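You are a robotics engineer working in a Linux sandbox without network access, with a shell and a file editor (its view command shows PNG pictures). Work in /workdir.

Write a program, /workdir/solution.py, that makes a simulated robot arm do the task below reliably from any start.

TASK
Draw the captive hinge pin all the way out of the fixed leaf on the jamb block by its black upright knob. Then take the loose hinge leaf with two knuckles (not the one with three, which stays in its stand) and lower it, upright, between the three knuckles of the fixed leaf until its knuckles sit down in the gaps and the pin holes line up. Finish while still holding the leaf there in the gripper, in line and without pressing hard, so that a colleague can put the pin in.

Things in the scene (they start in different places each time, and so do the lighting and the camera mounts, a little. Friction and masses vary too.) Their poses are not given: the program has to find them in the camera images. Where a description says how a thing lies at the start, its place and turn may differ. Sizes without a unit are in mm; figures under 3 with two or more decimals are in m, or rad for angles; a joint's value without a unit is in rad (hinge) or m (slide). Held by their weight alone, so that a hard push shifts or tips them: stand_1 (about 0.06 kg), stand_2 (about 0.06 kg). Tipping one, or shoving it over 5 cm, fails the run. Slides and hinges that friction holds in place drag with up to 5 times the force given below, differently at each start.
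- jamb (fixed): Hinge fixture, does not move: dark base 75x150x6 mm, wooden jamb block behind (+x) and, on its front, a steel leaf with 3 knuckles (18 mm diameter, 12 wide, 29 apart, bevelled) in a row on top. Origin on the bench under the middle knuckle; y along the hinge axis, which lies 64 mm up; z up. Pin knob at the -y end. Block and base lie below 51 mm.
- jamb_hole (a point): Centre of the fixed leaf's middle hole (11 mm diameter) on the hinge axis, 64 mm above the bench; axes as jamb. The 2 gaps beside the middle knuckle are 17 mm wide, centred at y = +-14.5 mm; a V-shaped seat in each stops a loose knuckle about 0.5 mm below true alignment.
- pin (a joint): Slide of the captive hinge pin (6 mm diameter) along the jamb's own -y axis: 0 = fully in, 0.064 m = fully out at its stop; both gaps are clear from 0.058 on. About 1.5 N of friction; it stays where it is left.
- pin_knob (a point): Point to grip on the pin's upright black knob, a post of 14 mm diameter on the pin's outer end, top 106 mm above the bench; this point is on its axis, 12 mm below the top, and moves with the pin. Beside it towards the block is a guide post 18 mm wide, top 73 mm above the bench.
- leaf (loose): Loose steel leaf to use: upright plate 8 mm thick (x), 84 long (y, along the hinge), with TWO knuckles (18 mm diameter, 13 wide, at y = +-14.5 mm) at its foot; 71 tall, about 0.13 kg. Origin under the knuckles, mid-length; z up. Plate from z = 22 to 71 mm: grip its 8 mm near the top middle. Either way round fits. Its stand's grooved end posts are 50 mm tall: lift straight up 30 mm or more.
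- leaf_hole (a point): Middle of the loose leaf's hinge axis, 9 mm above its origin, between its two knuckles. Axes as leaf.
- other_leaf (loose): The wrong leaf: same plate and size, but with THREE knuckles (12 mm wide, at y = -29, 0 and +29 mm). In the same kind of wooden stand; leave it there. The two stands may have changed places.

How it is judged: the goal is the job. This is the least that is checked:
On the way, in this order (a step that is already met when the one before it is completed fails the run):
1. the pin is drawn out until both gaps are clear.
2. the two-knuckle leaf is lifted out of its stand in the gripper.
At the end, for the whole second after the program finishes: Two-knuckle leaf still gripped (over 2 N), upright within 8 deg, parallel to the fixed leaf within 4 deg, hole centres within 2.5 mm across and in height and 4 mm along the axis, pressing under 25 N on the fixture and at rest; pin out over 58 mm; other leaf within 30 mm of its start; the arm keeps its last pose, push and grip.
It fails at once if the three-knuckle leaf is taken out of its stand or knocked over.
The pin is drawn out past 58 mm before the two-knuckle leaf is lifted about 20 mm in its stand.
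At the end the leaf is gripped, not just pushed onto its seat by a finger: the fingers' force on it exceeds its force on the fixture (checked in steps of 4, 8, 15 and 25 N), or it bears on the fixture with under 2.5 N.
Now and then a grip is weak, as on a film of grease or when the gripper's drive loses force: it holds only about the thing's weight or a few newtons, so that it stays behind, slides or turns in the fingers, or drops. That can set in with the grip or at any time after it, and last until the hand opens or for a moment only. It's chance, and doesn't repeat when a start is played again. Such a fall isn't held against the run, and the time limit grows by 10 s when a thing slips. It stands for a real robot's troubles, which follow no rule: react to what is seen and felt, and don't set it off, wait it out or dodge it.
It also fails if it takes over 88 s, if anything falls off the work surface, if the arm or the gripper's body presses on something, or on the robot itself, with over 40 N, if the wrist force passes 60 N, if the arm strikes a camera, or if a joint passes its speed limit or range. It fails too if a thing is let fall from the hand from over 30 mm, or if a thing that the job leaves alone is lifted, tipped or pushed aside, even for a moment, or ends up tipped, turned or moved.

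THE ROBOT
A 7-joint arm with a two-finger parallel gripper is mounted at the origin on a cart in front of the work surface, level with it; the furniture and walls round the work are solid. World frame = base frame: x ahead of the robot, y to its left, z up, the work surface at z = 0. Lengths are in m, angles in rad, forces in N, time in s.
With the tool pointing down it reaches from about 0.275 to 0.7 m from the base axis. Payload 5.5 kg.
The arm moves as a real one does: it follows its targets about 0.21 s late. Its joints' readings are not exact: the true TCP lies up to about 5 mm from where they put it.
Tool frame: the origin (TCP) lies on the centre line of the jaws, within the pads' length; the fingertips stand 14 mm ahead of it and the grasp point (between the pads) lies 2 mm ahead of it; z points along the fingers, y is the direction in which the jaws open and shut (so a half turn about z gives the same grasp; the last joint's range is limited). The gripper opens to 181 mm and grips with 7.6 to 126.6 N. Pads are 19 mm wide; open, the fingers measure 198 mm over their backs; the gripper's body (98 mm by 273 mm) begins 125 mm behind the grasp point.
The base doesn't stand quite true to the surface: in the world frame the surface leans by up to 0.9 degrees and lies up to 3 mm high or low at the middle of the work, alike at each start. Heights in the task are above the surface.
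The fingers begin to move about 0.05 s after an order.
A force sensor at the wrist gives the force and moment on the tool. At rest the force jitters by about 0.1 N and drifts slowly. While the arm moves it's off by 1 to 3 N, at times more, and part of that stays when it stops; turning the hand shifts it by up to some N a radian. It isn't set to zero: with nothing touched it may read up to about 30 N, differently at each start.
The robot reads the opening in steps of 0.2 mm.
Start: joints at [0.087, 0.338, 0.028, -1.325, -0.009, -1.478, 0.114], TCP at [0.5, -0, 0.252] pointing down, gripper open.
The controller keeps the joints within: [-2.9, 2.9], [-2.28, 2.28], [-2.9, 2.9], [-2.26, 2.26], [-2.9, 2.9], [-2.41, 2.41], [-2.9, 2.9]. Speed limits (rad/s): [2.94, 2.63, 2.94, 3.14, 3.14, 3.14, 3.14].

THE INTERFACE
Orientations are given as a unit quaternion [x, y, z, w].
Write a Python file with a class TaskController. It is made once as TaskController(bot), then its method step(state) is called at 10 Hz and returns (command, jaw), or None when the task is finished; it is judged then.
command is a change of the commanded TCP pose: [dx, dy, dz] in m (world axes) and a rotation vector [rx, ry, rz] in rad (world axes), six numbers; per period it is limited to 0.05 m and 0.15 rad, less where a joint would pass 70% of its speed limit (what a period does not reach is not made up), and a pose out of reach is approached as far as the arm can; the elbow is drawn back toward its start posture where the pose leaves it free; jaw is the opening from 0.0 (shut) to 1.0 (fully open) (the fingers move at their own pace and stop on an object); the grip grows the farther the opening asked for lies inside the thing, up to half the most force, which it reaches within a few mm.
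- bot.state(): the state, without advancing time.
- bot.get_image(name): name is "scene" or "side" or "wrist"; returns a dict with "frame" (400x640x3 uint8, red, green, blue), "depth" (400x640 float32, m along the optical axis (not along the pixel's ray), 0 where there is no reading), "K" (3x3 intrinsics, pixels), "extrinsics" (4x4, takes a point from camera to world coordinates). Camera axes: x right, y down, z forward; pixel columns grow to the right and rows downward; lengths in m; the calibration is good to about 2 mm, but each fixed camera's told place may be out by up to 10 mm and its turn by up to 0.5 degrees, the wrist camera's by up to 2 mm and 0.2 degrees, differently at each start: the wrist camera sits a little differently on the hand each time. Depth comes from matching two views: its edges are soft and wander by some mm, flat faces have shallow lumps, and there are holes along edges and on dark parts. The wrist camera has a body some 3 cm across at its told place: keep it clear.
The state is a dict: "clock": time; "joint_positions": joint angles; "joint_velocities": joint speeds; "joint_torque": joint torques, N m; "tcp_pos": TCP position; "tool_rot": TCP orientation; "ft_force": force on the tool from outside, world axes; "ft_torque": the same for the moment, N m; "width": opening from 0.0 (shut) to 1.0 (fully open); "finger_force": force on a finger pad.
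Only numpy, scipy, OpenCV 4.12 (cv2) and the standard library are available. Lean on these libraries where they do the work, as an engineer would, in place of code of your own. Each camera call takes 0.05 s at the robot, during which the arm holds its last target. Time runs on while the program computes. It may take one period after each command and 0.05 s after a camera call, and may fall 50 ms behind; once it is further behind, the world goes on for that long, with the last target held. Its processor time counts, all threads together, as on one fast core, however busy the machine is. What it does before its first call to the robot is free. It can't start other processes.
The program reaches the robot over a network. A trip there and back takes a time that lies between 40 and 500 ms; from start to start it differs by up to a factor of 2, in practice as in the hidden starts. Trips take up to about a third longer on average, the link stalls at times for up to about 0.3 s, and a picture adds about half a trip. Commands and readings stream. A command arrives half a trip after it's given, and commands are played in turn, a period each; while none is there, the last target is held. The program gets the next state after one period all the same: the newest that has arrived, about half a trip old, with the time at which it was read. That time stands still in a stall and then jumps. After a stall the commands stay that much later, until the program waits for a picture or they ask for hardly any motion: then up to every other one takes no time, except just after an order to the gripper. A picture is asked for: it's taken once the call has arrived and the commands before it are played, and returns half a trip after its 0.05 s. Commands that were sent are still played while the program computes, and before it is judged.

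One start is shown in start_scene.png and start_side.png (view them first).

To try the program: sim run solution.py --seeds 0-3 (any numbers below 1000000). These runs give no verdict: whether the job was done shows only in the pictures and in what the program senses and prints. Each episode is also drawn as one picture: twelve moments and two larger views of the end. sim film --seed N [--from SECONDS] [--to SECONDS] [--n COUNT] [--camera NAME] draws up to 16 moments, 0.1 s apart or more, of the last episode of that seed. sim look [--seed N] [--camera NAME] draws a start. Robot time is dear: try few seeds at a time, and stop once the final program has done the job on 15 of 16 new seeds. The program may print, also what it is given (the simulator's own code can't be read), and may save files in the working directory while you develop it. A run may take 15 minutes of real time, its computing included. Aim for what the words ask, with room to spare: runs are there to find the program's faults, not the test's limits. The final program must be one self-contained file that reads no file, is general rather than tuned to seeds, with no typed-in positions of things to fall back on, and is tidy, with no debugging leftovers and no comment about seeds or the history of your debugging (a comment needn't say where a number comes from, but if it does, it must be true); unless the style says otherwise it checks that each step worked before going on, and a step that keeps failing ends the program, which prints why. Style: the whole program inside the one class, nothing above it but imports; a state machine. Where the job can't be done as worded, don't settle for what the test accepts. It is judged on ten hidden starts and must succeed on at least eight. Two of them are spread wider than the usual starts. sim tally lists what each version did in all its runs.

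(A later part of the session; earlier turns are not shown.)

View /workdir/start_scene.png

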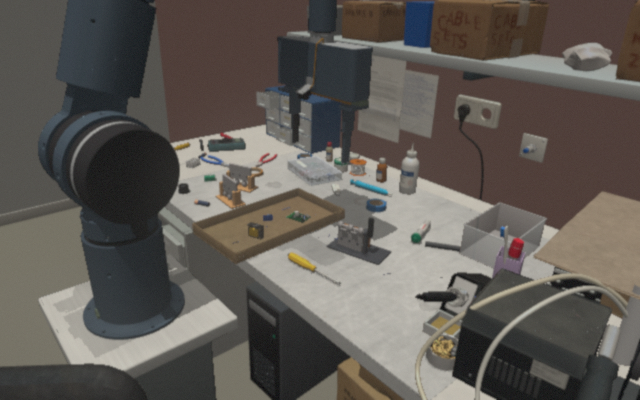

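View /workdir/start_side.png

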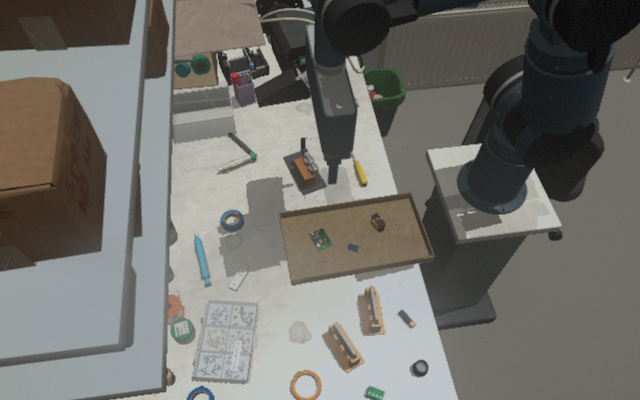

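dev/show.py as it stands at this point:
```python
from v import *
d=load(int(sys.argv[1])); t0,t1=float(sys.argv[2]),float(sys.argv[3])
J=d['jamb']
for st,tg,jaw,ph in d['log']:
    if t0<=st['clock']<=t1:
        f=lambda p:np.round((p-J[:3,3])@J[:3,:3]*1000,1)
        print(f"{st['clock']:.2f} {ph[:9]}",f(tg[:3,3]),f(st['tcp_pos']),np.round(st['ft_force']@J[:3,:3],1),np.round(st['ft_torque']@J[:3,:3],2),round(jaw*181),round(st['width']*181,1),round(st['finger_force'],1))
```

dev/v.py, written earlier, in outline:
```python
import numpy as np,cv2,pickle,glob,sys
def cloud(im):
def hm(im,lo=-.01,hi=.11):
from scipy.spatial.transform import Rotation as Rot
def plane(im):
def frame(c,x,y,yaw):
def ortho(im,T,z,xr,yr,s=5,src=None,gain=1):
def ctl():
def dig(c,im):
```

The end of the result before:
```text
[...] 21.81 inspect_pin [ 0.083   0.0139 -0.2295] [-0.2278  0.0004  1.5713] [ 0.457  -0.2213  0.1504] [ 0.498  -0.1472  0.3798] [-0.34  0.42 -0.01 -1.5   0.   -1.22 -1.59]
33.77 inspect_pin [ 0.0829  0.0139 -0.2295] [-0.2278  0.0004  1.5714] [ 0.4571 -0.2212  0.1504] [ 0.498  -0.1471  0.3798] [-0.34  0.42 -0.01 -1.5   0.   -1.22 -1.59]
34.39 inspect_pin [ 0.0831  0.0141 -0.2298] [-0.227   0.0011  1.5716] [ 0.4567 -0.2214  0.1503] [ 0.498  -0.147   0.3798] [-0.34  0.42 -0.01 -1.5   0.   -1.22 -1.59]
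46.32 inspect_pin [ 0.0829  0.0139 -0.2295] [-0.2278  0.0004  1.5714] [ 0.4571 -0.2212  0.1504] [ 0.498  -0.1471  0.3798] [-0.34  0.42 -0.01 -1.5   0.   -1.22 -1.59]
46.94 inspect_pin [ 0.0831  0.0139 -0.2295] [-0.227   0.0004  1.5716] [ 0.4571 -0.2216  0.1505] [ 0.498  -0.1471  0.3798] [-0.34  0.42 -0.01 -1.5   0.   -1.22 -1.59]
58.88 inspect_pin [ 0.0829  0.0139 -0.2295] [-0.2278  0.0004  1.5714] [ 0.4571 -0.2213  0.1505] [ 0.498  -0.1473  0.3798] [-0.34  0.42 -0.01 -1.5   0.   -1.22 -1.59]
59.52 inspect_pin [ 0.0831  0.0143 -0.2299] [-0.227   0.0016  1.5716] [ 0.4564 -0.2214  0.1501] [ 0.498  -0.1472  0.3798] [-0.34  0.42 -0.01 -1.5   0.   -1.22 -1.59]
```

```bash
cd /workdir; python3 dev/show.py -1 0 31; python3 -c "
import sys;sys.path.insert(0,'dev')
from v import *
d=load();J=d['jamb']
cv2.imwrite('m0.png',np.vstack([np.hstack([ortho(i,J,z,(-35,60),(-135,65),s=4.5,gain=1.5) for i in (d['ims'][1],d['ims'][3])]) for z in (49,64,106)]))
"
```

View /workdir/m0.png

```text
0.00 survey [-35.2 110.  254.9] [-32.4 109.6 252.3] [  1.1   7.  -10.4] [ 0.14 -0.05 -0.02] 181 181.0 0.0
0.00 survey [-42.8 110.9 261.7] [-32.4 109.6 252.3] [  1.1   7.  -10.4] [ 0.14 -0.05 -0.02] 181 181.0 0.0
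0.01 survey [-53.5 112.3 271.3] [-32.4 109.6 252.3] [  0.9   6.9 -10.4] [ 0.14 -0.05 -0.01] 181 181.0 0.0
0.11 survey [-65.7 113.9 282.3] [-32.4 109.6 252.3] [  1.    7.1 -10.4] [ 0.14 -0.04 -0.02] 181 181.0 0.0
0.21 survey [-77.9 115.4 293.2] [-32.4 109.6 252.3] [  1.    7.  -10.3] [ 0.13 -0.05 -0.  ] 181 181.0 0.0
0.32 survey [-88.6 116.8 302.8] [-32.4 109.6 252.3] [  1.1   6.9 -10.4] [ 0.14 -0.05 -0.03] 181 181.0 0.0
0.42 survey [-96.2 117.8 309.6] [-32.6 109.7 252.8] [  1.5   6.8 -11.2] [ 0.14 -0.13 -0.01] 181 181.0 0.0
0.52 survey [-99.  118.1 312.2] [-36.5 110.4 257.4] [  2.    7.  -11.3] [ 0.13 -0.13 -0.01] 181 181.0 0.0
0.62 survey [-99.  118.1 312.2] [-44.9 111.9 265.4] [  1.    7.  -11.2] [ 0.12 -0.09 -0.01] 181 181.0 0.0
0.72 survey [-99.  118.1 312.2] [-55.9 113.4 275.7] [  0.7   6.5 -10.7] [ 0.15 -0.03 -0.01] 181 181.0 0.0
0.82 survey [-99.  118.1 312.2] [-67.5 114.6 286.7] [ -0.1   6.5 -10. ] [ 0.15 -0.01 -0.02] 181 181.0 0.0
0.92 survey [-99.  118.1 312.2] [-78.7 116.1 296.7] [  0.7   6.6 -11.1] [ 0.13 -0.   -0.01] 181 181.0 0.0
1.02 survey [-99.  118.1 312.2] [-87.9 117.5 304.7] [  1.    7.3 -10.2] [ 0.14  0.02 -0.  ] 181 181.0 0.0
1.12 survey [-99.  118.1 312.2] [-93.8 118.2 309.7] [  0.    7.4 -10.1] [ 0.14  0.02 -0.01] 181 181.0 0.0
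1.22 survey [-99.  118.1 312.2] [-96.6 118.3 311.6] [  1.1   7.3 -10.5] [ 0.14 -0.01 -0.01] 181 181.0 0.0
1.31 survey [-99.  118.1 312.2] [-97.8 118.1 311.8] [  0.7   7.  -10.4] [ 0.14 -0.04 -0.02] 181 181.0 0.0
1.42 inspect_p [-98.2 116.3 310.9] [-98.4 117.9 311.8] [  1.    7.1 -10.6] [ 0.13 -0.04 -0.01] 109 181.0 0.0
2.14 inspect_p [-95.8 111.  307.2] [-99.4 117.8 312.2] [  1.3   7.3 -10.6] [ 0.14 -0.05 -0.01] 109 181.0 0.0
2.24 inspect_p [-92.  102.7 301.3] [-99.4 117.8 312.2] [  1.2   7.1 -10.5] [ 0.14 -0.05 -0.01] 109 181.0 0.0
2.34 inspect_p [-87.   91.8 293.6] [-99.4 117.8 312.2] [  1.3   7.3 -10.6] [ 0.15 -0.04 -0.01] 109 181.0 0.0
2.44 inspect_p [-81.   78.7 284.4] [-99.4 117.8 312.2] [  1.1   7.2 -10.7] [ 0.14 -0.05 -0.02] 109 181.0 0.0
2.54 inspect_p [-74.1  63.7 273.8] [-99.4 117.8 312.2] [  1.    7.1 -10.7] [ 0.15 -0.05 -0.01] 109 173.5 0.0
2.63 inspect_p [-66.7  47.4 262.3] [-99.3 117.5 312.3] [  1.    7.3 -10.5] [ 0.15 -0.04 -0.02] 109 155.5 0.0
2.73 inspect_p [-58.7  30.  250. ] [-97.9 116.4 312.1] [  0.6   8.3 -10.6] [ 0.21  0.   -0.02] 109 134.2 0.0
2.84 inspect_p [-50.5  12.1 237.3] [-94.3 111.2 309.1] [  0.4   7.4 -10. ] [ 0.19  0.   -0.02] 109 113.1 0.0
2.93 inspect_p [-42.2  -6.1 224.5] [-90.8 103.5 304.6] [ -0.1   7.9 -10. ] [ 0.17  0.02 -0.02] 109 109.2 0.0
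3.04 inspect_p [-34.  -24.  211.9] [-85.1  91.9 296.9] [-0.7  7.1 -9.1] [ 0.17  0.03 -0.01] 109 108.7 0.0
3.14 inspect_p [-26.  -41.4 199.6] [-78.9  79.  287.7] [-1.   7.  -9.9] [ 0.15  0.03 -0.01] 109 108.7 0.0
3.24 inspect_p [-18.5 -57.8 188.1] [-71.8  64.2 277.3] [-1.   6.3 -9.9] [ 0.13  0.05 -0.01] 109 108.7 0.0
3.34 inspect_p [-11.7 -72.7 177.5] [-64.1  48.1 265.9] [ -1.6   5.2 -10.8] [0.12 0.06 0.  ] 109 108.7 0.0
3.44 inspect_p [ -5.7 -85.8 168.3] [-56.   30.9 253.9] [-2.9  5.6 -9.4] [ 0.12  0.06 -0.01] 109 108.7 0.0
3.54 inspect_p [ -0.7 -96.7 160.6] [-47.7  13.1 241.4] [ -2.5   5.1 -12.1] [0.1  0.07 0.01] 109 108.7 0.0
3.64 inspect_p [   3.1 -105.   154.7] [-39.4  -5.8 228.9] [ -4.7   4.1 -12. ] [ 0.08  0.07 -0.02] 109 108.7 0.0
3.74 inspect_p [   5.5 -110.3  151. ] [-31.5 -25.4 216.6] [ -4.2   2.6 -10.5] [0.   0.1  0.01] 109 108.7 0.0
3.84 inspect_p [   6.4 -112.1  149.7] [-24.  -42.9 204.6] [ -4.    3.5 -10. ] [-0.    0.08  0.  ] 109 108.7 0.0
3.94 inspect_p [   6.4 -112.1  149.7] [-16.9 -57.7 193.1] [ -5.5   3.  -11.7] [0.01 0.09 0.01] 109 108.7 0.0
4.03 inspect_p [   6.4 -112.1  149.7] [-10.9 -70.  183.4] [-5.9  2.5 -9.9] [0.04 0.1  0.01] 109 108.7 0.0
4.13 inspect_p [   6.4 -112.1  149.7] [ -5.7 -83.2 173.9] [ -4.4  -0.7 -10.7] [-0.03  0.08  0.01] 109 108.7 0.0
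4.23 inspect_p [   6.4 -112.1  149.7] [ -2.1 -94.  165.6] [ -5.1  -0.  -10.2] [-0.06  0.07  0.01] 109 108.7 0.0
4.34 inspect_p [   6.4 -112.1  149.7] [   0.3 -102.6  158.6] [ -5.7  -0.1 -11.1] [-0.06  0.08  0.03] 109 108.7 0.0
4.44 inspect_p [   6.4 -112.1  149.7] [   1.4 -107.5  154.5] [ -5.6   0.4 -10.7] [-0.06  0.1   0.01] 109 108.7 0.0
4.53 inspect_p [   6.4 -112.1  149.7] [   2.5 -109.9  152.6] [ -5.6   0.7 -10.6] [-0.06  0.07  0.02] 109 108.7 0.0
4.64 inspect_p [   6.4 -112.1  149.7] [   3.8 -110.6  151. ] [ -5.6   0.5 -10.5] [-0.02  0.11  0.02] 109 108.7 0.0
4.74 inspect_p [   6.4 -112.1  149.7] [   5.3 -111.   150.7] [ -5.7   0.2 -10.2] [-0.03  0.1   0.01] 109 108.7 0.0
4.83 inspect_p [   6.4 -112.1  149.7] [   5.9 -111.2  150.5] [ -5.8   0.3 -10.4] [-0.02  0.1   0.01] 109 108.7 0.0
4.93 inspect_p [   6.4 -112.1  149.7] [   6.3 -111.2  150.3] [ -5.8   0.7 -10.4] [-0.02  0.1   0.02] 109 108.7 0.0
5.04 inspect_p [   6.4 -112.1  149.7] [   6.6 -111.2  150.1] [ -5.9   0.1 -10.5] [-0.01  0.11  0.01] 109 108.7 0.0
5.14 inspect_p [   6.4 -112.1  149.7] [   6.8 -111.2  150. ] [ -6.    0.2 -10.7] [-0.03  0.1   0.01] 109 108.7 0.0
5.23 inspect_p [   6.4 -112.1  149.7] [   7.  -111.2  150. ] [ -5.8   0.2 -10.2] [-0.02  0.11  0.02] 109 108.7 0.0
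5.33 inspect_p [   6.4 -112.1  149.7] [   7.  -111.6  150. ] [ -5.7   0.7 -10.7] [0.01 0.1  0.01] 109 108.7 0.0
5.43 inspect_p [   6.4 -112.1  149.7] [   6.8 -113.2  150.1] [ -5.8   0.4 -10.5] [-0.03  0.09  0.01] 109 108.7 0.0
5.54 inspect_p [   6.4 -112.1  149.7] [   6.6 -114.   150.2] [ -5.6   0.2 -10.6] [-0.04  0.11  0.01] 109 108.7 0.0
5.64 inspect_p [   6.4 -112.1  149.7] [   6.7 -113.7  150.2] [ -5.8   0.4 -10.5] [-0.02  0.1   0.01] 109 108.7 0.0
5.74 inspect_p [   6.4 -112.1  149.7] [   6.7 -113.5  150.3] [ -5.5   0.5 -10.3] [-0.01  0.09  0.01] 109 108.7 0.0
5.84 inspect_p [   6.4 -112.1  149.7] [   6.8 -113.2  150.3] [ -5.3   0.4 -10.6] [-0.01  0.1   0.02] 109 108.7 0.0
5.94 inspect_p [   6.4 -112.1  149.7] [   6.7 -112.6  150.2] [ -5.5   0.4 -10.6] [-0.02  0.09  0.01] 109 108.7 0.0
6.04 draw_pin [   5.9 -107.9  148.7] [   6.7 -112.4  150.2] [ -5.5   0.3 -10.4] [-0.03  0.1   0.01] 40 108.7 0.0
7.38 draw_pin [  4.7 -97.4 146.1] [   6.8 -112.1  150.1] [ -5.4   0.6 -10.5] [-0.03  0.1   0.01] 40 108.7 0.0
7.47 draw_pin [  3.2 -83.7 142.8] [   6.8 -112.1  150.1] [ -5.6   0.5 -10.6] [-0.02  0.09  0.01] 40 108.7 0.0
7.58 draw_pin [  1.7 -70.1 139.5] [   6.8 -112.1  150.1] [ -5.7   0.5 -10.4] [-0.02  0.09  0.01] 40 108.7 0.0
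7.67 draw_pin [  0.5 -59.5 137. ] [   6.8 -112.1  150.1] [ -5.7   0.5 -10.4] [-0.02  0.09  0.01] 40 108.7 0.0
7.78 draw_pin [  0.  -55.3 135.9] [   6.8 -111.9  150.1] [ -5.8   0.2 -10.5] [-0.05  0.1   0.01] 40 99.8 0.0
7.88 draw_pin [  0.  -55.3 135.9] [   7.3 -109.5  150.1] [ -6.2   0.1 -10.2] [-0.11  0.15  0.02] 40 79.6 0.0
7.97 draw_pin [  0.  -55.3 135.9] [   9.6 -103.9  149.7] [-4.9 -0.6 -9.4] [-0.12  0.01  0.02] 40 59.9 0.0
8.07 draw_pin [  0.  -55.3 135.9] [  7.1 -93.2 145.3] [ -6.3   0.5 -10.4] [-0.07  0.1   0.01] 40 43.1 0.0
8.17 draw_pin [  0.  -55.3 135.9] [  3.7 -80.  140.7] [ -6.8   0.2 -10.5] [-0.02  0.13  0.01] 40 40.4 0.0
8.27 draw_pin [  0.  -55.3 135.9] [  2.4 -67.6 138.1] [ -5.4   1.3 -10.7] [0.05 0.09 0.01] 40 40.1 0.0
8.38 draw_pin [  0.  -55.3 135.9] [  1.1 -58.7 136.7] [ -5.7   0.7 -10.8] [0.07 0.11 0.01] 40 40.1 0.0
8.47 draw_pin [  0.  -55.3 135.9] [  0.6 -55.4 136.4] [ -5.8   0.7 -10.2] [0.02 0.11 0.01] 40 40.1 0.0
8.57 draw_pin [  0.  -55.3 135.9] [  0.6 -55.3 136.5] [ -5.5   0.4 -10.6] [-0.02  0.09 -0.  ] 40 40.1 0.0
8.68 draw_pin [  0.  -55.3 134.2] [  0.5 -55.5 136.4] [ -5.7   0.4 -10.7] [-0.02  0.09  0.01] 40 40.1 0.0
8.78 draw_pin [  0.1 -55.3 129.7] [  0.4 -55.6 136.4] [ -5.2   0.6 -10.6] [-0.01  0.09  0.01] 40 40.1 0.0
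8.88 draw_pin [  0.1 -55.3 123.3] [  0.4 -55.6 136.5] [ -5.6   0.4 -10.7] [-0.01  0.1   0.02] 40 40.1 0.0
8.97 draw_pin [  0.1 -55.3 115.9] [  0.3 -55.6 136.6] [ -5.5   0.3 -10.4] [-0.01  0.1   0.01] 40 40.1 0.0
9.07 draw_pin [  0.1 -55.3 108.6] [  0.3 -55.6 136.6] [ -5.6   0.5 -10.3] [-0.01  0.09  0.01] 40 40.1 0.0
9.17 draw_pin [  0.1 -55.3 102.2] [  0.2 -55.7 136.7] [ -5.6   0.5 -10.3] [-0.02  0.1   0.  ] 40 40.1 0.0
9.27 draw_pin [  0.1 -55.3  97.7] [  1.2 -55.7 136.7] [-4.9  0.7 -9.9] [0.   0.06 0.01] 40 40.1 0.0
9.38 draw_pin [  0.1 -55.3  95.9] [  1.9 -55.9 135.3] [-5.6  0.7 -9.7] [0.01 0.11 0.01] 40 40.1 0.0
9.47 draw_pin [  0.1 -55.3  95.9] [  1.8 -56.2 130.9] [-5.4  0.4 -9.5] [-0.01  0.1   0.01] 40 40.1 0.0
9.57 draw_pin [  0.1 -55.3  95.9] [  1.3 -56.6 123.6] [ -5.3   0.7 -10.3] [-0.    0.11  0.01] 40 40.1 0.0
9.67 draw_pin [  0.1 -55.3  95.9] [  0.7 -56.3 116.3] [-5.4  0.1 -9.8] [0.01 0.1  0.01] 40 40.1 0.0
9.76 draw_pin [  0.1 -55.3  95.9] [  0.3 -55.9 109.5] [ -5.4   0.6 -10.4] [0.   0.08 0.01] 40 40.1 0.0
9.87 draw_pin [  0.1 -55.3  95.9] [  0.1 -55.7 103.1] [ -5.9   0.5 -10.8] [-0.01  0.09  0.01] 40 40.1 0.0
9.97 draw_pin [  0.1 -55.3  95.9] [  0.  -55.6  99. ] [ -6.3   0.5 -10.7] [-0.02  0.1   0.01] 40 40.1 0.0
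10.07 draw_pin [  0.1 -55.3  95.9] [  0.2 -55.5  97.5] [ -5.7   0.7 -10.6] [0.   0.1  0.01] 40 40.1 0.0
10.18 draw_pin [  0.1 -55.3  95.9] [  0.4 -55.4  97. ] [ -5.6   0.8 -10.2] [-0.    0.08  0.  ] 40 40.1 0.0
10.27 draw_pin [  0.1 -55.3  95.9] [  0.5 -55.3  96.9] [ -5.7   0.8 -10.4] [-0.01  0.1   0.02] 40 40.1 0.0
10.37 draw_pin [  0.1 -55.3  95.9] [  0.5 -55.3  96.7] [ -5.8   0.5 -10.2] [-0.01  0.1   0.01] 40 40.1 0.0
10.47 draw_pin [  0.1 -55.3  95.9] [  0.4 -55.3  96.5] [ -5.5   0.9 -10.1] [-0.   0.1  0. ] 40 40.1 0.0
10.57 draw_pin [  0.1 -55.3  95.9] [  0.2 -55.3  96.4] [ -5.8   0.6 -10.2] [-0.    0.1   0.01] 40 40.1 0.0
10.68 draw_pin [  0.1 -55.3  95.9] [  0.1 -55.3  96.3] [ -5.7   0.7 -10.1] [-0.01  0.1   0.01] 40 40.1 0.0
10.77 draw_pin [  0.1 -55.3  95.9] [ -0.  -55.3  96.2] [ -5.8   0.7 -10. ] [-0.01  0.1   0.02] 0 40.1 0.0
10.88 draw_pin [  0.1 -55.3  95.9] [ -0.1 -55.3  96.1] [ -5.6   0.7 -10.1] [-0.   0.1  0. ] 0 40.1 0.0
10.97 draw_pin [  0.1 -55.3  95.9] [ -0.2 -55.3  96.1] [ -5.7   0.7 -10.2] [-0.    0.09  0.01] 0 40.1 0.0
11.07 draw_pin [  0.1 -55.3  95.9] [ -0.3 -55.4  96. ] [ -5.8   0.7 -10.4] [-0.    0.09  0.01] 0 40.1 0.0
11.18 draw_pin [  0.1 -55.3  95.9] [ -0.4 -55.4  96. ] [ -5.9   0.5 -10.5] [-0.01  0.1   0.  ] 0 40.1 0.0
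11.28 draw_pin [  0.1 -55.3  95.9] [ -0.5 -55.4  95.9] [ -5.9   0.6 -10.3] [-0.    0.09  0.02] 0 32.6 0.0
11.38 draw_pin [  0.1 -55.3  95.9] [  0.5 -55.3  96. ] [ 27.2  -2.4 -18. ] [-0.59 -6.43 -0.  ] 0 13.2 46.6
11.47 draw_pin [  0.1 -55.3  95.9] [  0.8 -55.3  95.9] [-3.4  1.9 -6.9] [ 0.36 -0.38 -0.01] 0 13.2 63.3
11.57 draw_pin [  0.1 -55.7  95.9] [  0.7 -55.3  95.9] [-2.1  1.  -9.4] [ 0.07 -0.73 -0.01] 0 13.2 63.3
11.68 draw_pin [  0.1 -56.6  95.9] [  0.7 -55.3  96. ] [  0.6   0.1 -11.3] [-0.06 -1.52  0.  ] 0 13.2 63.3
11.78 draw_pin [  0.1 -58.1  95.9] [  0.7 -55.3  96. ] [  2.2   0.4 -11.1] [-0.09 -1.91 -0.01] 0 13.2 63.2
11.88 draw_pin [  0.  -60.1  95.9] [  0.6 -55.3  95.9] [ 3.3  1.3 -1.3] [ 0.22 -2.27 -0.02] 0 13.2 63.2
11.97 draw_pin [  0.  -62.6  95.9] [  0.6 -55.3  95.9] [ 4.5  1.4 -3.2] [ 0.16 -2.62 -0.02] 0 13.2 63.2
12.07 draw_pin [  0.  -65.4  95.9] [  0.6 -55.3  95.9] [ 5.9  1.4 -5. ] [ 0.17 -3.   -0.02] 0 13.2 63.2
12.17 draw_pin [  0.  -68.6  95.9] [  0.6 -55.3  95.9] [ 7.1  1.9 -5.9] [ 0.32 -3.33 -0.02] 0 13.2 63.2
12.27 draw_pin [  0.  -72.   95.9] [  0.6 -55.4  95.9] [ 8.4  2.1 -6.7] [ 0.45 -3.72 -0.04] 0 13.2 63.2
12.37 draw_pin [  0.  -75.6  95.9] [  0.5 -55.5  95.9] [10.3  2.5 -8.8] [ 0.45 -4.23 -0.05] 0 13.2 63.2
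12.47 draw_pin [  0.  -79.4  95.9] [  0.6 -55.8  95.9] [ 4.2  2.8 -1.6] [ 0.5  -2.61 -0.08] 0 13.2 63.2
12.57 draw_pin [  0.  -83.3  95.9] [  0.6 -57.3  95.9] [ 3.3  2.9 -0.4] [ 0.49 -2.27 -0.11] 0 13.2 63.2
12.67 draw_pin [  0.  -87.2  95.9] [  0.6 -59.5  95.9] [ 2.8  2.1 -1. ] [ 0.49 -2.22 -0.11] 0 13.2 63.2
12.78 draw_pin [  0.  -91.   95.9] [  0.6 -62.6  95.8] [1.7 2.7 0.4] [ 0.5  -1.84 -0.1 ] 0 13.2 63.2
12.87 draw_pin [  0.  -94.8  95.9] [  0.6 -65.5  95.8] [0.4 2.3 2. ] [ 0.5  -1.47 -0.1 ] 0 13.2 63.3
12.97 draw_pin [  0.  -98.4  95.9] [  0.6 -69.2  95.8] [-0.7  2.4  3.8] [ 0.49 -0.98 -0.1 ] 0 13.2 63.3
13.07 draw_pin [   0.  -101.8   95.9] [  0.7 -72.8  95.8] [-2.6  2.8  5.3] [ 0.5  -0.46 -0.08] 0 13.2 63.3
13.18 draw_pin [   0.  -105.    95.9] [  0.6 -76.6  95.8] [-1.9  2.6  4. ] [ 0.51 -0.79 -0.1 ] 0 13.2 63.3
13.27 draw_pin [   0.  -107.8   95.9] [  0.6 -80.1  95.8] [-2.6  2.6  4.1] [ 0.49 -0.73 -0.09] 0 13.2 63.3
13.37 draw_pin [   0.  -110.3   95.9] [  0.6 -83.9  95.8] [-2.3  2.7  4.3] [ 0.5  -0.68 -0.08] 0 13.2 63.3
13.47 draw_pin [   0.  -112.3   95.9] [  0.6 -87.8  95.8] [-2.9  2.6  4.7] [ 0.48 -0.64 -0.08] 0 13.2 63.3
13.57 draw_pin [   0.  -113.8   95.9] [  0.6 -91.5  95.8] [-2.9  2.5  4.5] [ 0.49 -0.62 -0.1 ] 0 13.2 63.3
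13.67 draw_pin [   0.  -114.7   95.9] [  0.5 -95.1  95.8] [-2.5  2.5  4.6] [ 0.49 -0.57 -0.08] 0 13.2 63.3
13.78 draw_pin [   0.  -115.1   95.9] [  0.5 -98.8  95.8] [-2.8  2.3  5.3] [ 0.48 -0.54 -0.08] 0 13.2 63.3
13.88 draw_pin [   0.  -115.5   95.9] [   0.5 -101.9   95.8] [-3.3  2.5  5.1] [ 0.49 -0.51 -0.08] 0 13.2 63.3
13.97 draw_pin [   0.  -115.9   95.9] [   0.5 -104.5   95.8] [-3.5  2.2  5.6] [ 0.47 -0.48 -0.08] 0 13.2 63.3
14.07 draw_pin [   0.  -116.3   95.9] [   0.5 -107.1   95.8] [-3.   2.6  5.6] [ 0.47 -0.47 -0.09] 0 13.2 63.3
14.17 draw_pin [   0.  -116.7   95.9] [   0.5 -108.9   95.8] [-3.3  2.6  5.7] [ 0.47 -0.44 -0.08] 0 13.2 63.3
14.28 draw_pin [   0.  -117.1   95.9] [   0.5 -110.4   95.8] [-3.1  2.2  5.4] [ 0.46 -0.45 -0.08] 0 13.2 63.3
14.37 draw_pin [   0.  -117.5   95.9] [   0.5 -111.3   95.8] [-3.3  2.3  5.2] [ 0.45 -0.46 -0.09] 0 13.2 63.3
14.47 draw_pin [   0.  -117.9   95.9] [   0.5 -112.    95.8] [-2.8  2.3  4.8] [ 0.45 -0.49 -0.08] 0 13.2 63.3
14.57 draw_pin [   0.  -118.3   95.9] [   0.5 -112.5   95.8] [-2.7  2.2  4.5] [ 0.45 -0.54 -0.08] 0 13.2 63.3
14.68 draw_pin [   0.  -118.7   95.9] [   0.4 -113.    95.8] [-2.6  2.3  3.9] [ 0.46 -0.58 -0.08] 0 13.2 63.3
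14.78 draw_pin [   0.  -119.1   95.9] [   0.4 -113.4   95.8] [-2.3  2.3  3.9] [ 0.47 -0.61 -0.07] 0 13.2 63.3
14.87 draw_pin [   0.  -119.5   95.9] [   0.4 -113.8   95.8] [-2.5  2.3  3.4] [ 0.46 -0.63 -0.08] 0 13.2 63.3
14.97 draw_pin [   0.  -119.9   95.9] [   0.4 -114.3   95.8] [-2.3  2.3  3.5] [ 0.46 -0.68 -0.07] 0 13.2 63.3
15.07 draw_pin [   0.  -120.3   95.9] [   0.4 -114.8   95.8] [-2.2  2.4  3.2] [ 0.46 -0.71 -0.06] 0 13.2 63.3
15.18 draw_pin [   0.  -120.7   95.9] [   0.4 -115.2   95.8] [-2.1  2.4  3.2] [ 0.45 -0.74 -0.07] 0 13.2 63.3
15.27 draw_pin [   0.  -121.1   95.9] [   0.4 -115.7   95.8] [-1.9  2.3  2.8] [ 0.46 -0.78 -0.06] 0 13.2 63.3
15.37 draw_pin [   0.  -121.5   95.9] [   0.4 -116.1   95.8] [-1.9  2.3  2.3] [ 0.46 -0.8  -0.06] 0 13.2 63.3
15.47 draw_pin [   0.  -121.9   95.9] [   0.4 -116.6   95.8] [-1.7  2.2  2.2] [ 0.46 -0.83 -0.06] 0 13.2 63.3
15.57 draw_pin [   0.  -122.3   95.9] [   0.4 -117.    95.8] [-1.5  2.3  2. ] [ 0.46 -0.87 -0.05] 0 13.2 63.3
< truncated lines 141-148 >
... [-1.6 18.7  3.8] [ 5.06 -0.9  -0.08] 0 13.2 63.3
16.48 draw_pin [   0.  -124.3   95.9] [   0.4 -118.8   95.8] [-1.6 21.7  4.5] [ 5.78 -0.91 -0.08] 0 13.2 63.3
16.57 draw_pin [   0.  -124.3   95.9] [   0.4 -118.8   95.8] [-1.6 24.1  5. ] [ 6.47 -0.89 -0.08] 0 13.2 63.3
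16.68 draw_pin [   0.  -124.3   95.9] [   0.4 -118.9   95.8] [-1.6 26.5  5.6] [ 7.13 -0.88 -0.09] 0 13.2 63.3
16.77 draw_pin [   0.  -124.3   95.9] [   0.4 -118.9   95.8] [-1.5 27.8  5.7] [ 7.5  -0.89 -0.09] 0 13.2 63.3
16.87 draw_pin [   0.  -124.3   95.9] [   0.4 -118.9   95.8] [-1.5 28.6  5.8] [ 7.68 -0.91 -0.09] 0 13.2 63.3
16.98 draw_pin [   0.  -124.3   95.9] [   0.4 -118.9   95.7] [-1.4 29.   6.1] [ 7.84 -0.92 -0.08] 40 13.2 63.3
17.07 draw_pin [   0.  -124.3   95.9] [   0.4 -118.9   95.7] [-1.5 29.7  6.2] [ 7.98 -0.93 -0.09] 40 13.2 63.3
17.18 draw_pin [   0.  -124.3   95.9] [   0.4 -118.9   95.7] [-1.3 30.   6.4] [ 8.09 -0.95 -0.09] 40 13.2 63.3
17.27 draw_pin [   0.  -124.3   95.9] [   0.4 -118.9   95.7] [-1.2 30.5  6.5] [ 8.21 -0.97 -0.08] 40 13.2 63.3
17.38 draw_pin [   0.  -124.3   95.9] [   0.4 -119.    95.7] [-1.1 30.7  6.7] [ 8.33 -0.98 -0.1 ] 40 13.2 63.3
17.48 draw_pin [   0.  -124.3   95.9] [  -0.3 -119.9   95.6] [ -5.9   2.7 -11.2] [0.15 0.14 0.01] 40 20.7 0.0
17.57 draw_pin [   0.  -124.3   95.9] [  -0.8 -121.2   95.4] [ -6.1   1.7 -11.6] [0.04 0.1  0.  ] 40 35.8 0.0
17.68 draw_pin [   0.  -124.3   95.9] [  -1.4 -123.6   95.5] [ -6.1   0.7 -10.5] [-0.03  0.09  0.02] 40 39.6 0.0
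17.77 draw_pin [   0.  -124.3   95.9] [  -1.6 -124.5   95.5] [ -6.2   0.9 -10.6] [-0.02  0.15  0.  ] 40 39.9 0.0
17.87 draw_pin [   0.  -124.3   95.9] [  -0.6 -124.3   95.8] [ -5.6   1.  -10.4] [-0.    0.09  0.01] 40 39.9 0.0
17.98 draw_pin [  -0.  -124.3   98.9] [  -0.1 -124.2   96. ] [ -5.8   0.9 -10.2] [0.01 0.09 0.01] 40 40.1 0.0
18.07 draw_pin [  -0.  -124.3  106.6] [  -0.  -124.3   96. ] [ -5.6   0.9 -10.3] [-0.    0.1   0.01] 40 40.1 0.0
18.18 draw_pin [  -0.  -124.3  117.1] [   0.  -124.3   96.1] [ -5.5   0.9 -10.5] [-0.01  0.09  0.  ] 40 40.1 0.0
18.27 draw_pin [  -0.1 -124.4  128.5] [   0.1 -124.3   96.1] [ -5.8   0.7 -10.5] [0.01 0.09 0.01] 40 40.1 0.0
18.37 draw_pin [  -0.1 -124.4  139. ] [   0.1 -124.3   96.1] [ -5.7   0.6 -10.4] [-0.    0.1   0.01] 40 40.1 0.0
18.48 draw_pin [  -0.1 -124.4  146.7] [   0.  -124.2   96.1] [ -5.5   0.7 -10.6] [0.01 0.09 0.03] 40 40.1 0.0
18.57 draw_pin [  -0.1 -124.4  149.6] [  -0.6 -124.2   96.8] [ -5.9   0.7 -10.3] [0.   0.08 0.01] 40 40.1 0.0
18.68 inspect_p [  -0.2 -121.6  149.6] [  -1.4 -124.2   99.7] [ -5.5   0.8 -11.4] [-0.01  0.09  0.01] 109 40.1 0.0
18.77 inspect_p [  -0.3 -116.4  149.7] [  -1.1 -124.2  107.7] [ -5.5   0.6 -10.4] [-0.01  0.08  0.01] 109 40.1 0.0
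18.88 inspect_p [  -0.4 -113.5  149.7] [  -0.1 -124.3  119. ] [ -6.    1.4 -10.8] [-0.01  0.07  0.02] 109 40.1 0.0
18.97 inspect_p [  -0.4 -113.5  149.7] [   0.7 -124.4  129.6] [ -6.    0.8 -10.6] [-0.01  0.09  0.01] 109 40.1 0.0
19.06 inspect_p [  -0.4 -113.5  149.7] [   1.  -124.4  138.5] [-5.8  0.2 -9.8] [-0.01  0.1   0.01] 109 40.1 0.0
19.18 inspect_p [  -0.4 -113.5  149.7] [   1.  -124.3  145.8] [-6.1  0.6 -9.7] [-0.03  0.11  0.02] 109 47.4 0.0
19.27 inspect_p [  -0.4 -113.5  149.7] [   0.5 -123.9  148.2] [ -6.    0.5 -10.3] [-0.01  0.1   0.  ] 109 65.4 0.0
19.37 inspect_p [  -0.4 -113.5  149.7] [  -0.2 -122.5  149. ] [ -6.   -0.1 -11. ] [-0.07  0.11  0.02] 109 86.9 0.0
19.47 inspect_p [  -0.4 -113.5  149.7] [   0.3 -118.8  149.8] [ -6.1   0.4 -10.5] [0.01 0.11 0.02] 109 104.8 0.0
19.57 inspect_p [  -0.4 -113.5  149.7] [   0.9 -115.5  150.4] [ -5.3   1.  -10.3] [0.03 0.1  0.  ] 109 108.1 0.0
19.68 inspect_p [  -0.4 -113.5  149.7] [   1.1 -114.3  150.7] [ -5.7   0.7 -10.5] [0.02 0.09 0.01] 109 108.5 0.0
19.77 inspect_p [  -0.4 -113.5  149.7] [   1.2 -113.9  150.8] [ -5.8   0.6 -10.3] [0.   0.1  0.02] 109 108.7 0.0
19.88 inspect_p [  -0.4 -113.5  149.7] [   1.3 -113.8  150.8] [ -5.9   0.4 -10.3] [-0.01  0.11  0.  ] 109 108.7 0.0
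19.97 inspect_p [  -0.4 -113.5  149.7] [   1.3 -113.7  150.9] [ -5.5   0.5 -10.1] [-0.    0.1   0.02] 109 108.7 0.0
20.07 inspect_p [  -0.4 -113.5  149.7] [   1.3 -113.6  150.9] [ -5.7   0.7 -10.3] [0.   0.1  0.01] 109 108.7 0.0
20.18 inspect_p [  -0.4 -113.5  149.7] [   1.4 -113.6  151. ] [ -5.4   0.7 -10. ] [-0.01  0.11 -0.  ] 109 108.7 0.0
20.27 inspect_p [  -0.4 -113.5  149.7] [   1.4 -113.5  151. ] [ -5.7   0.7 -10.3] [-0.01  0.11  0.01] 109 108.7 0.0
20.38 inspect_p [  -0.4 -113.5  149.7] [   0.8 -113.5  150.6] [ -5.5   0.4 -10.4] [-0.01  0.11  0.01] 109 108.7 0.0
20.47 inspect_p [  -0.4 -113.5  149.7] [   0.2 -113.4  150.3] [ -5.6   0.3 -10.5] [-0.01  0.11  0.01] 109 108.7 0.0
20.57 draw_pin [  -0.3 -113.8  146.1] [   0.1 -113.4  150.2] [ -5.3   0.6 -10.5] [-0.01  0.08  0.  ] 40 108.7 0.0
21.91 draw_pin [  -0.1 -114.4  139.5] [  -0.1 -113.2  150.1] [ -5.5   0.6 -10.3] [-0.01  0.09  0.  ] 40 108.7 0.0
22.01 draw_pin [   0.  -114.8  136. ] [  -0.1 -113.2  150.1] [ -5.5   0.7 -10.3] [0.01 0.1  0.  ] 40 108.7 0.0
22.10 draw_pin [   0.  -114.8  136. ] [  -0.1 -113.2  150.1] [ -5.6   0.6 -10.2] [-0.01  0.08  0.01] 40 108.7 0.0
22.21 draw_pin [   0.  -114.8  136. ] [  -0.1 -113.2  150.1] [ -5.3   0.6 -10.4] [-0.01  0.09  0.01] 40 108.7 0.0
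22.31 draw_pin [   0.  -114.8  136. ] [  -0.1 -113.2  150.1] [ -4.8   0.6 -10.1] [-0.01  0.01  0.01] 40 99.8 0.0
22.41 draw_pin [   0.  -114.8  136. ] [  -1.5 -113.2  149. ] [ -6.2   0.7 -10.2] [-0.01  0.17  0.  ] 40 79.6 0.0
22.51 draw_pin [   0.  -114.8  136. ] [  -0.1 -113.2  146.6] [-5.8  0.8 -9.8] [-0.    0.09  0.02] 40 58.1 0.0
22.61 draw_pin [   0.  -114.8  136. ] [   0.4 -113.2  142.5] [ -6.5   0.2 -10. ] [-0.01  0.1   0.01] 40 42.6 0.0
22.70 draw_pin [   0.  -114.8  136. ] [   0.2 -113.2  139.1] [ -5.8   0.8 -10.5] [-0.01  0.09  0.01] 40 40.4 0.0
22.81 draw_pin [   0.  -114.8  136. ] [   0.3 -113.3  137.2] [ -5.8   0.7 -10.5] [0.01 0.09 0.01] 40 40.1 0.0
22.90 draw_pin [   0.  -114.8  136. ] [   0.5 -113.6  136.8] [ -5.7   0.8 -10.2] [0.   0.1  0.01] 40 40.1 0.0
23.01 draw_pin [   0.  -114.8  136. ] [   0.6 -113.9  136.7] [ -5.9   0.8 -10.1] [0.01 0.1  0.01] 40 40.1 0.0
23.11 draw_pin [   0.  -114.8  136. ] [   0.7 -113.9  136.7] [ -5.7   0.6 -10.1] [-0.    0.11  0.01] 40 40.1 0.0
23.21 draw_pin [   0.  -114.8  136. ] [   0.7 -114.   136.6] [ -5.6   1.1 -10.3] [0.02 0.09 0.01] 40 40.1 0.0
23.31 draw_pin [   0.  -114.8  136. ] [   0.5 -114.6  136.7] [ -5.9   0.8 -10.3] [-0.01  0.12  0.01] 40 40.1 0.0
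23.41 draw_pin [   0.  -114.8  134.3] [   0.4 -115.   136.6] [ -5.8   0.6 -10.1] [-0.    0.1   0.01] 40 40.1 0.0
23.51 draw_pin [   0.  -114.8  129.7] [   0.3 -115.   136.3] [ -5.7   0.9 -10.3] [-0.    0.1   0.01] 40 40.1 0.0
23.61 draw_pin [   0.  -114.8  123.3] [   0.3 -115.   136.3] [ -5.7   0.8 -10.3] [0.01 0.09 0.01] 40 40.1 0.0
23.71 draw_pin [   0.  -114.8  116. ] [   0.3 -115.   136.3] [ -5.7   0.7 -10.4] [-0.    0.1   0.01] 40 40.1 0.0
23.81 draw_pin [   0.  -114.8  108.6] [   0.3 -115.   136.3] [ -5.8   0.7 -10.2] [0.01 0.1  0.01] 40 40.1 0.0
23.91 draw_pin [   0.  -114.8  102.2] [   0.4 -115.   136.3] [ -5.5   0.6 -10.2] [0.01 0.11 0.01] 40 40.1 0.0
24.01 draw_pin [   0.  -114.8   97.7] [   0.7 -115.   135.6] [-6.   0.6 -9.8] [-0.01  0.1   0.02] 40 40.1 0.0
24.11 draw_pin [   0.  -114.8   96. ] [   0.5 -115.1  132.9] [-5.7  1.3 -9.8] [-0.01  0.11  0.01] 40 40.1 0.0
24.21 draw_pin [   0.  -114.8   96. ] [   0.4 -115.5  128.2] [-5.6  0.6 -9.8] [-0.02  0.1   0.01] 40 40.1 0.0
24.30 draw_pin [   0.  -114.8   96. ] [   0.2 -115.7  122.4] [ -5.4   0.7 -10.3] [-0.01  0.11  0.01] 40 40.1 0.0
24.41 draw_pin [   0.  -114.8   96. ] [   0.  -115.9  114.9] [ -5.9   0.6 -10.2] [-0.    0.1   0.01] 40 40.1 0.0
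24.51 draw_pin [   0.  -114.8   96. ] [  -0.2 -116.3  108.2] [ -5.8  -0.  -10.2] [-0.    0.12  0.01] 40 40.1 0.0
24.59 draw_pin [   0.  -114.8   96. ] [  -0.3 -116.3  103.4] [-5.5  0.8 -9.7] [-0.01  0.11  0.01] 40 40.1 0.0
24.71 draw_pin [   0.  -114.8   96. ] [  -0.3 -115.7   98.9] [ -6.1   0.4 -10.7] [-0.    0.1   0.02] 40 40.1 0.0
24.81 draw_pin [   0.  -114.8   96. ] [   0.  -115.2   97.4] [ -6.2   0.7 -10.4] [0.  0.1 0. ] 40 40.1 0.0
24.90 draw_pin [   0.  -114.8   96. ] [   0.3 -114.9   97. ] [ -5.8   0.6 -10.3] [-0.    0.11  0.01] 40 40.1 0.0
25.01 draw_pin [   0.  -114.8   96. ] [   0.5 -114.8   96.9] [ -6.    0.5 -10.2] [0.01 0.1  0.02] 40 40.1 0.0
25.11 draw_pin [   0.  -114.8   96. ] [   0.5 -114.7   96.8] [ -5.8   0.6 -10.6] [-0.    0.09  0.02] 40 40.1 0.0
25.20 draw_pin [   0.  -114.8   96. ] [   0.5 -114.7   96.8] [ -5.7   0.6 -10. ] [-0.03  0.11  0.01] 40 40.1 0.0
25.31 draw_pin [   0.  -114.8   96. ] [   0.4 -114.7   96.5] [ -5.7   0.5 -10.1] [0.   0.1  0.01] 40 40.1 0.0
25.41 draw_pin [   0.  -114.8   96. ] [   0.3 -114.7   96.3] [ -5.8   0.9 -10.4] [-0.    0.1   0.01] 40 40.1 0.0
25.51 draw_pin [   0.  -114.8   96. ] [   0.2 -114.7   96.3] [ -5.6   0.5 -10.1] [-0.01  0.1   0.02] 40 40.1 0.0
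25.61 draw_pin [   0.  -114.8   96. ] [   0.2 -114.7   96.3] [ -5.6   0.6 -10.2] [-0.01  0.1   0.01] 0 40.1 0.0
25.70 draw_pin [   0.  -114.8   96. ] [   0.2 -114.7   96.3] [ -5.7   0.5 -10.1] [-0.    0.09  0.02] 0 40.1 0.0
25.81 draw_pin [   0.  -114.8   96. ] [   0.2 -114.7   96.3] [ -5.6   0.6 -10.2] [-0.    0.1   0.01] 0 40.1 0.0
25.89 draw_pin [   0.  -114.8   96. ] [   0.2 -114.7   96.3] [ -5.7   0.8 -10.2] [-0.01  0.1   0.  ] 0 40.1 0.0
26.01 draw_pin [   0.  -114.8   96. ] [   0.2 -114.7   96.3] [ -5.6   0.5 -10.3] [0.01 0.1  0.01] 0 40.1 0.0
26.11 draw_pin [   0.  -114.8   96. ] [   0.1 -114.7   96.3] [ -5.5   0.6 -10.1] [-0.01  0.1   0.  ] 0 32.6 0.0
26.21 draw_pin [   0.  -114.8   96. ] [   0.4 -114.7   96.4] [  9.5  -0.2 -14.5] [-0.03 -3.04  0.02] 0 13.2 48.2
26.31 draw_pin [   0.  -114.8   96. ] [   0.5 -114.7   96.3] [-5.5 -0.  -9.2] [-0.15  0.09  0.01] 0 13.2 63.3
26.41 draw_pin [   0. -115.   96.] [   0.5 -114.7   96.3] [-5.6 -0.2 -9.3] [-0.24  0.1   0.01] 0 13.2 63.3
26.51 draw_pin [   0.  -115.4   96. ] [   0.5 -114.7   96.3] [-5.6 -0.7 -9.2] [-0.37  0.11  0.01] 0 13.2 63.3
26.60 draw_pin [   0.  -115.8   96. ] [   0.5 -114.7   96.3] [-5.4  0.2 -9.7] [-0.09 -0.    0.01] 0 13.2 63.3
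26.71 draw_pin [   0.  -116.2   96. ] [   0.5 -114.7   96.3] [ -2.9   0.7 -12.2] [ 0.04 -0.65  0.01] 0 13.2 63.3
26.81 draw_pin [   0.  -116.6   96. ] [   0.5 -114.7   96.4] [ -2.7  -0.1 -12.5] [-0.15 -0.72  0.02] 0 13.2 63.3
26.90 draw_pin [   0. -117.   96.] [   0.5 -114.7   96.4] [ -2.8   0.1 -12.7] [-0.06 -0.74  0.01] 0 13.2 63.3
26.92 draw_pin [   0.  -117.4   96. ] [   0.5 -114.7   96.4] [ -2.7   0.4 -12.8] [-0.05 -0.73  0.01] 0 13.2 63.3
26.92 draw_pin [   0.  -117.8   96. ] [   0.5 -114.7   96.4] [ -2.7   0.4 -12.8] [-0.05 -0.73  0.01] 0 13.2 63.3
27.21 draw_pin [   0.  -118.2   96. ] [   0.5 -114.7   96.3] [-2.6  2.4 -5.7] [ 0.53 -0.83 -0.01] 0 13.2 63.3
27.31 draw_pin [   0.  -118.6   96. ] [   0.5 -114.8   96.2] [-1.9  4.1  1.5] [ 0.97 -0.93 -0.03] 0 13.2 63.3
27.41 draw_pin [   0. -119.   96.] [   0.5 -114.8   96.2] [-2.   4.1  1.8] [ 1.   -0.93 -0.03] 0 13.2 63.3
27.51 draw_pin [   0.  -119.4   96. ] [   0.5 -114.8   96.2] [-1.8  4.6  1.8] [ 0.99 -0.91 -0.04] 0 13.2 63.3
27.60 draw_pin [   0.  -119.8   96. ] [   0.5 -114.8   96.2] [-2.   4.2  1.6] [ 1.   -0.89 -0.04] 0 13.2 63.3
27.71 draw_pin [   0.  -120.2   96. ] [   0.5 -114.8   96.2] [-2.3  4.3  1.9] [ 1.   -0.88 -0.06] 0 13.2 63.3
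27.81 draw_pin [   0.  -120.6   96. ] [   0.5 -114.8   96.2] [-2.   4.4  1.8] [ 0.98 -0.86 -0.07] 0 13.2 63.3
27.90 draw_pin [   0. -121.   96.] [   0.5 -114.7   96.2] [-2.1  1.7  2.1] [ 0.31 -0.89 -0.06] 0 13.2 63.3
28.01 draw_pin [   0.  -121.4   96. ] [   0.4 -114.8   96.2] [0.3 5.5 2.9] [ 1.42 -1.55 -0.06] 0 13.2 63.3
28.10 draw_pin [   0.  -121.8   96. ] [   0.4 -114.8   96.2] [0.9 7.6 5. ] [ 1.91 -1.71 -0.06] 0 13.2 63.3
28.20 draw_pin [   0.  -122.2   96. ] [   0.4 -114.9   96.2] [1.3 9.7 6.9] [ 2.48 -1.87 -0.07] 0 13.2 63.3
28.30 draw_pin [   0.  -122.2   96. ] [   0.4 -114.9   96.2] [ 1.9 11.9  9.3] [ 3.06 -2.04 -0.09] 0 13.2 63.3
28.41 draw_pin [   0.  -122.2   96. ] [   0.4 -115.    96.2] [ 2.7 14.1 11.8] [ 3.69 -2.22 -0.09] 0 13.2 63.3
28.50 draw_pin [   0.  -122.2   96. ] [   0.4 -115.    96.1] [ 3.3 15.8 13.6] [ 4.25 -2.38 -0.08] 0 13.2 63.3
28.61 draw_pin [   0.  -122.2   96. ] [   0.3 -115.1   96.1] [ 3.9 18.4 15.9] [ 4.89 -2.57 -0.1 ] 0 13.2 63.3
28.71 draw_pin [   0.  -122.2   96. ] [   0.3 -115.1   96.1] [ 4.6 20.6 18.1] [ 5.49 -2.72 -0.1 ] 0 13.2 63.3
28.81 draw_pin [   0.  -122.2   96. ] [   0.3 -115.2   96.1] [ 5.2 22.9 20.6] [ 6.09 -2.89 -0.09] 0 13.2 63.3
28.91 draw_pin [   0.  -122.2   96. ] [   0.3 -115.2   96.1] [ 5.7 25.  22.6] [ 6.68 -3.07 -0.12] 0 13.2 63.3
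29.01 draw_pin [   0.  -122.2   96. ] [   0.3 -115.3   96.1] [ 5.7 26.5 23.3] [ 7.04 -3.03 -0.11] 0 13.2 63.3
29.10 draw_pin [   0.  -122.2   96. ] [   0.4 -115.3   96.1] [ 1.9 26.2 18.9] [ 7.06 -2.   -0.1 ] 40 13.2 63.3
29.21 draw_pin [   0.  -122.2   96. ] [   0.4 -115.3   96.1] [ 2.2 26.7 19. ] [ 7.14 -2.04 -0.1 ] 40 13.2 63.3
29.31 draw_pin [   0.  -122.2   96. ] [   0.4 -115.3   96.1] [ 2.1 26.8 19.4] [ 7.15 -2.04 -0.11] 40 13.2 63.3
29.40 draw_pin [   0.  -122.2   96. ] [   0.4 -115.3   96.1] [ 2.3 26.7 19.3] [ 7.18 -2.04 -0.11] 40 13.2 63.3
29.50 draw_pin [   0.  -122.2   96. ] [   0.4 -115.3   96.1] [ 2.1 27.  19.4] [ 7.18 -2.06 -0.12] 40 13.2 63.3
29.61 draw_pin [   0.  -122.2   96. ] [  -0.2 -115.9   95.9] [ -9.6  -0.5 -13.2] [-0.17  0.48  0.  ] 40 15.7 0.0
29.71 draw_pin [   0.  -122.2   96. ] [  -0.8 -117.3   95.1] [ -5.4   0.8 -10.7] [-0.02  0.07  0.01] 40 33.0 0.0
29.81 draw_pin [   0.  -122.2   96. ] [  -1.6 -118.5   94.7] [ -5.9   1.3 -10.2] [-0.01  0.1   0.01] 40 39.2 0.0
29.90 draw_pin [   0.  -122.2   96. ] [  -1.8 -120.    94.7] [ -5.7   0.9 -10.8] [-0.02  0.08  0.01] 40 39.9 0.0
30.01 draw_pin [   0.  -122.2   96. ] [  -1.8 -121.1   94.9] [ -5.8   0.9 -10.5] [-0.01  0.12  0.01] 40 39.9 0.0
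30.11 draw_pin [   0.  -122.2   99. ] [  -0.7 -121.7   95.5] [ -5.6   0.4 -10.2] [-0.01  0.07  0.01] 40 40.1 0.0
30.15 draw_pin [  -0.  -122.2  106.6] [  -0.5 -121.9   95.7] [ -5.8   0.5 -10.1] [-0.02  0.09  0.01] 40 40.1 0.0
30.15 draw_pin [  -0.  -122.3  117.1] [  -0.5 -121.9   95.7] [ -5.8   0.5 -10.1] [-0.02  0.09  0.01] 40 40.1 0.0
30.41 draw_pin [  -0.1 -122.3  128.5] [  -0.  -122.3   95.9] [ -5.5   0.7 -10.5] [-0.01  0.09  0.01] 40 40.1 0.0
30.50 draw_pin [  -0.1 -122.3  139. ] [   0.1 -122.3   96. ] [ -5.5   0.9 -10.4] [-0.    0.09  0.02] 40 40.1 0.0
30.61 draw_pin [  -0.1 -122.4  146.7] [  -0.1 -122.4   96. ] [ -5.6   0.7 -10.4] [-0.    0.09 -0.  ] 40 40.1 0.0
30.71 draw_pin [  -0.1 -122.4  149.6] [  -0.6 -122.4   96.4] [ -5.8   0.8 -10.6] [0.01 0.08 0.01] 40 40.1 0.0
30.81 inspect_p [  -0.2 -120.1  149.6] [  -1.6 -122.6   98.1] [ -6.    0.7 -10.9] [0.01 0.09 0.  ] 109 40.1 0.0
30.91 inspect_p [  -0.3 -115.8  149.7] [  -2.  -123.1  104. ] [ -5.7   0.3 -11.1] [-0.    0.09  0.02] 109 40.1 0.0
```

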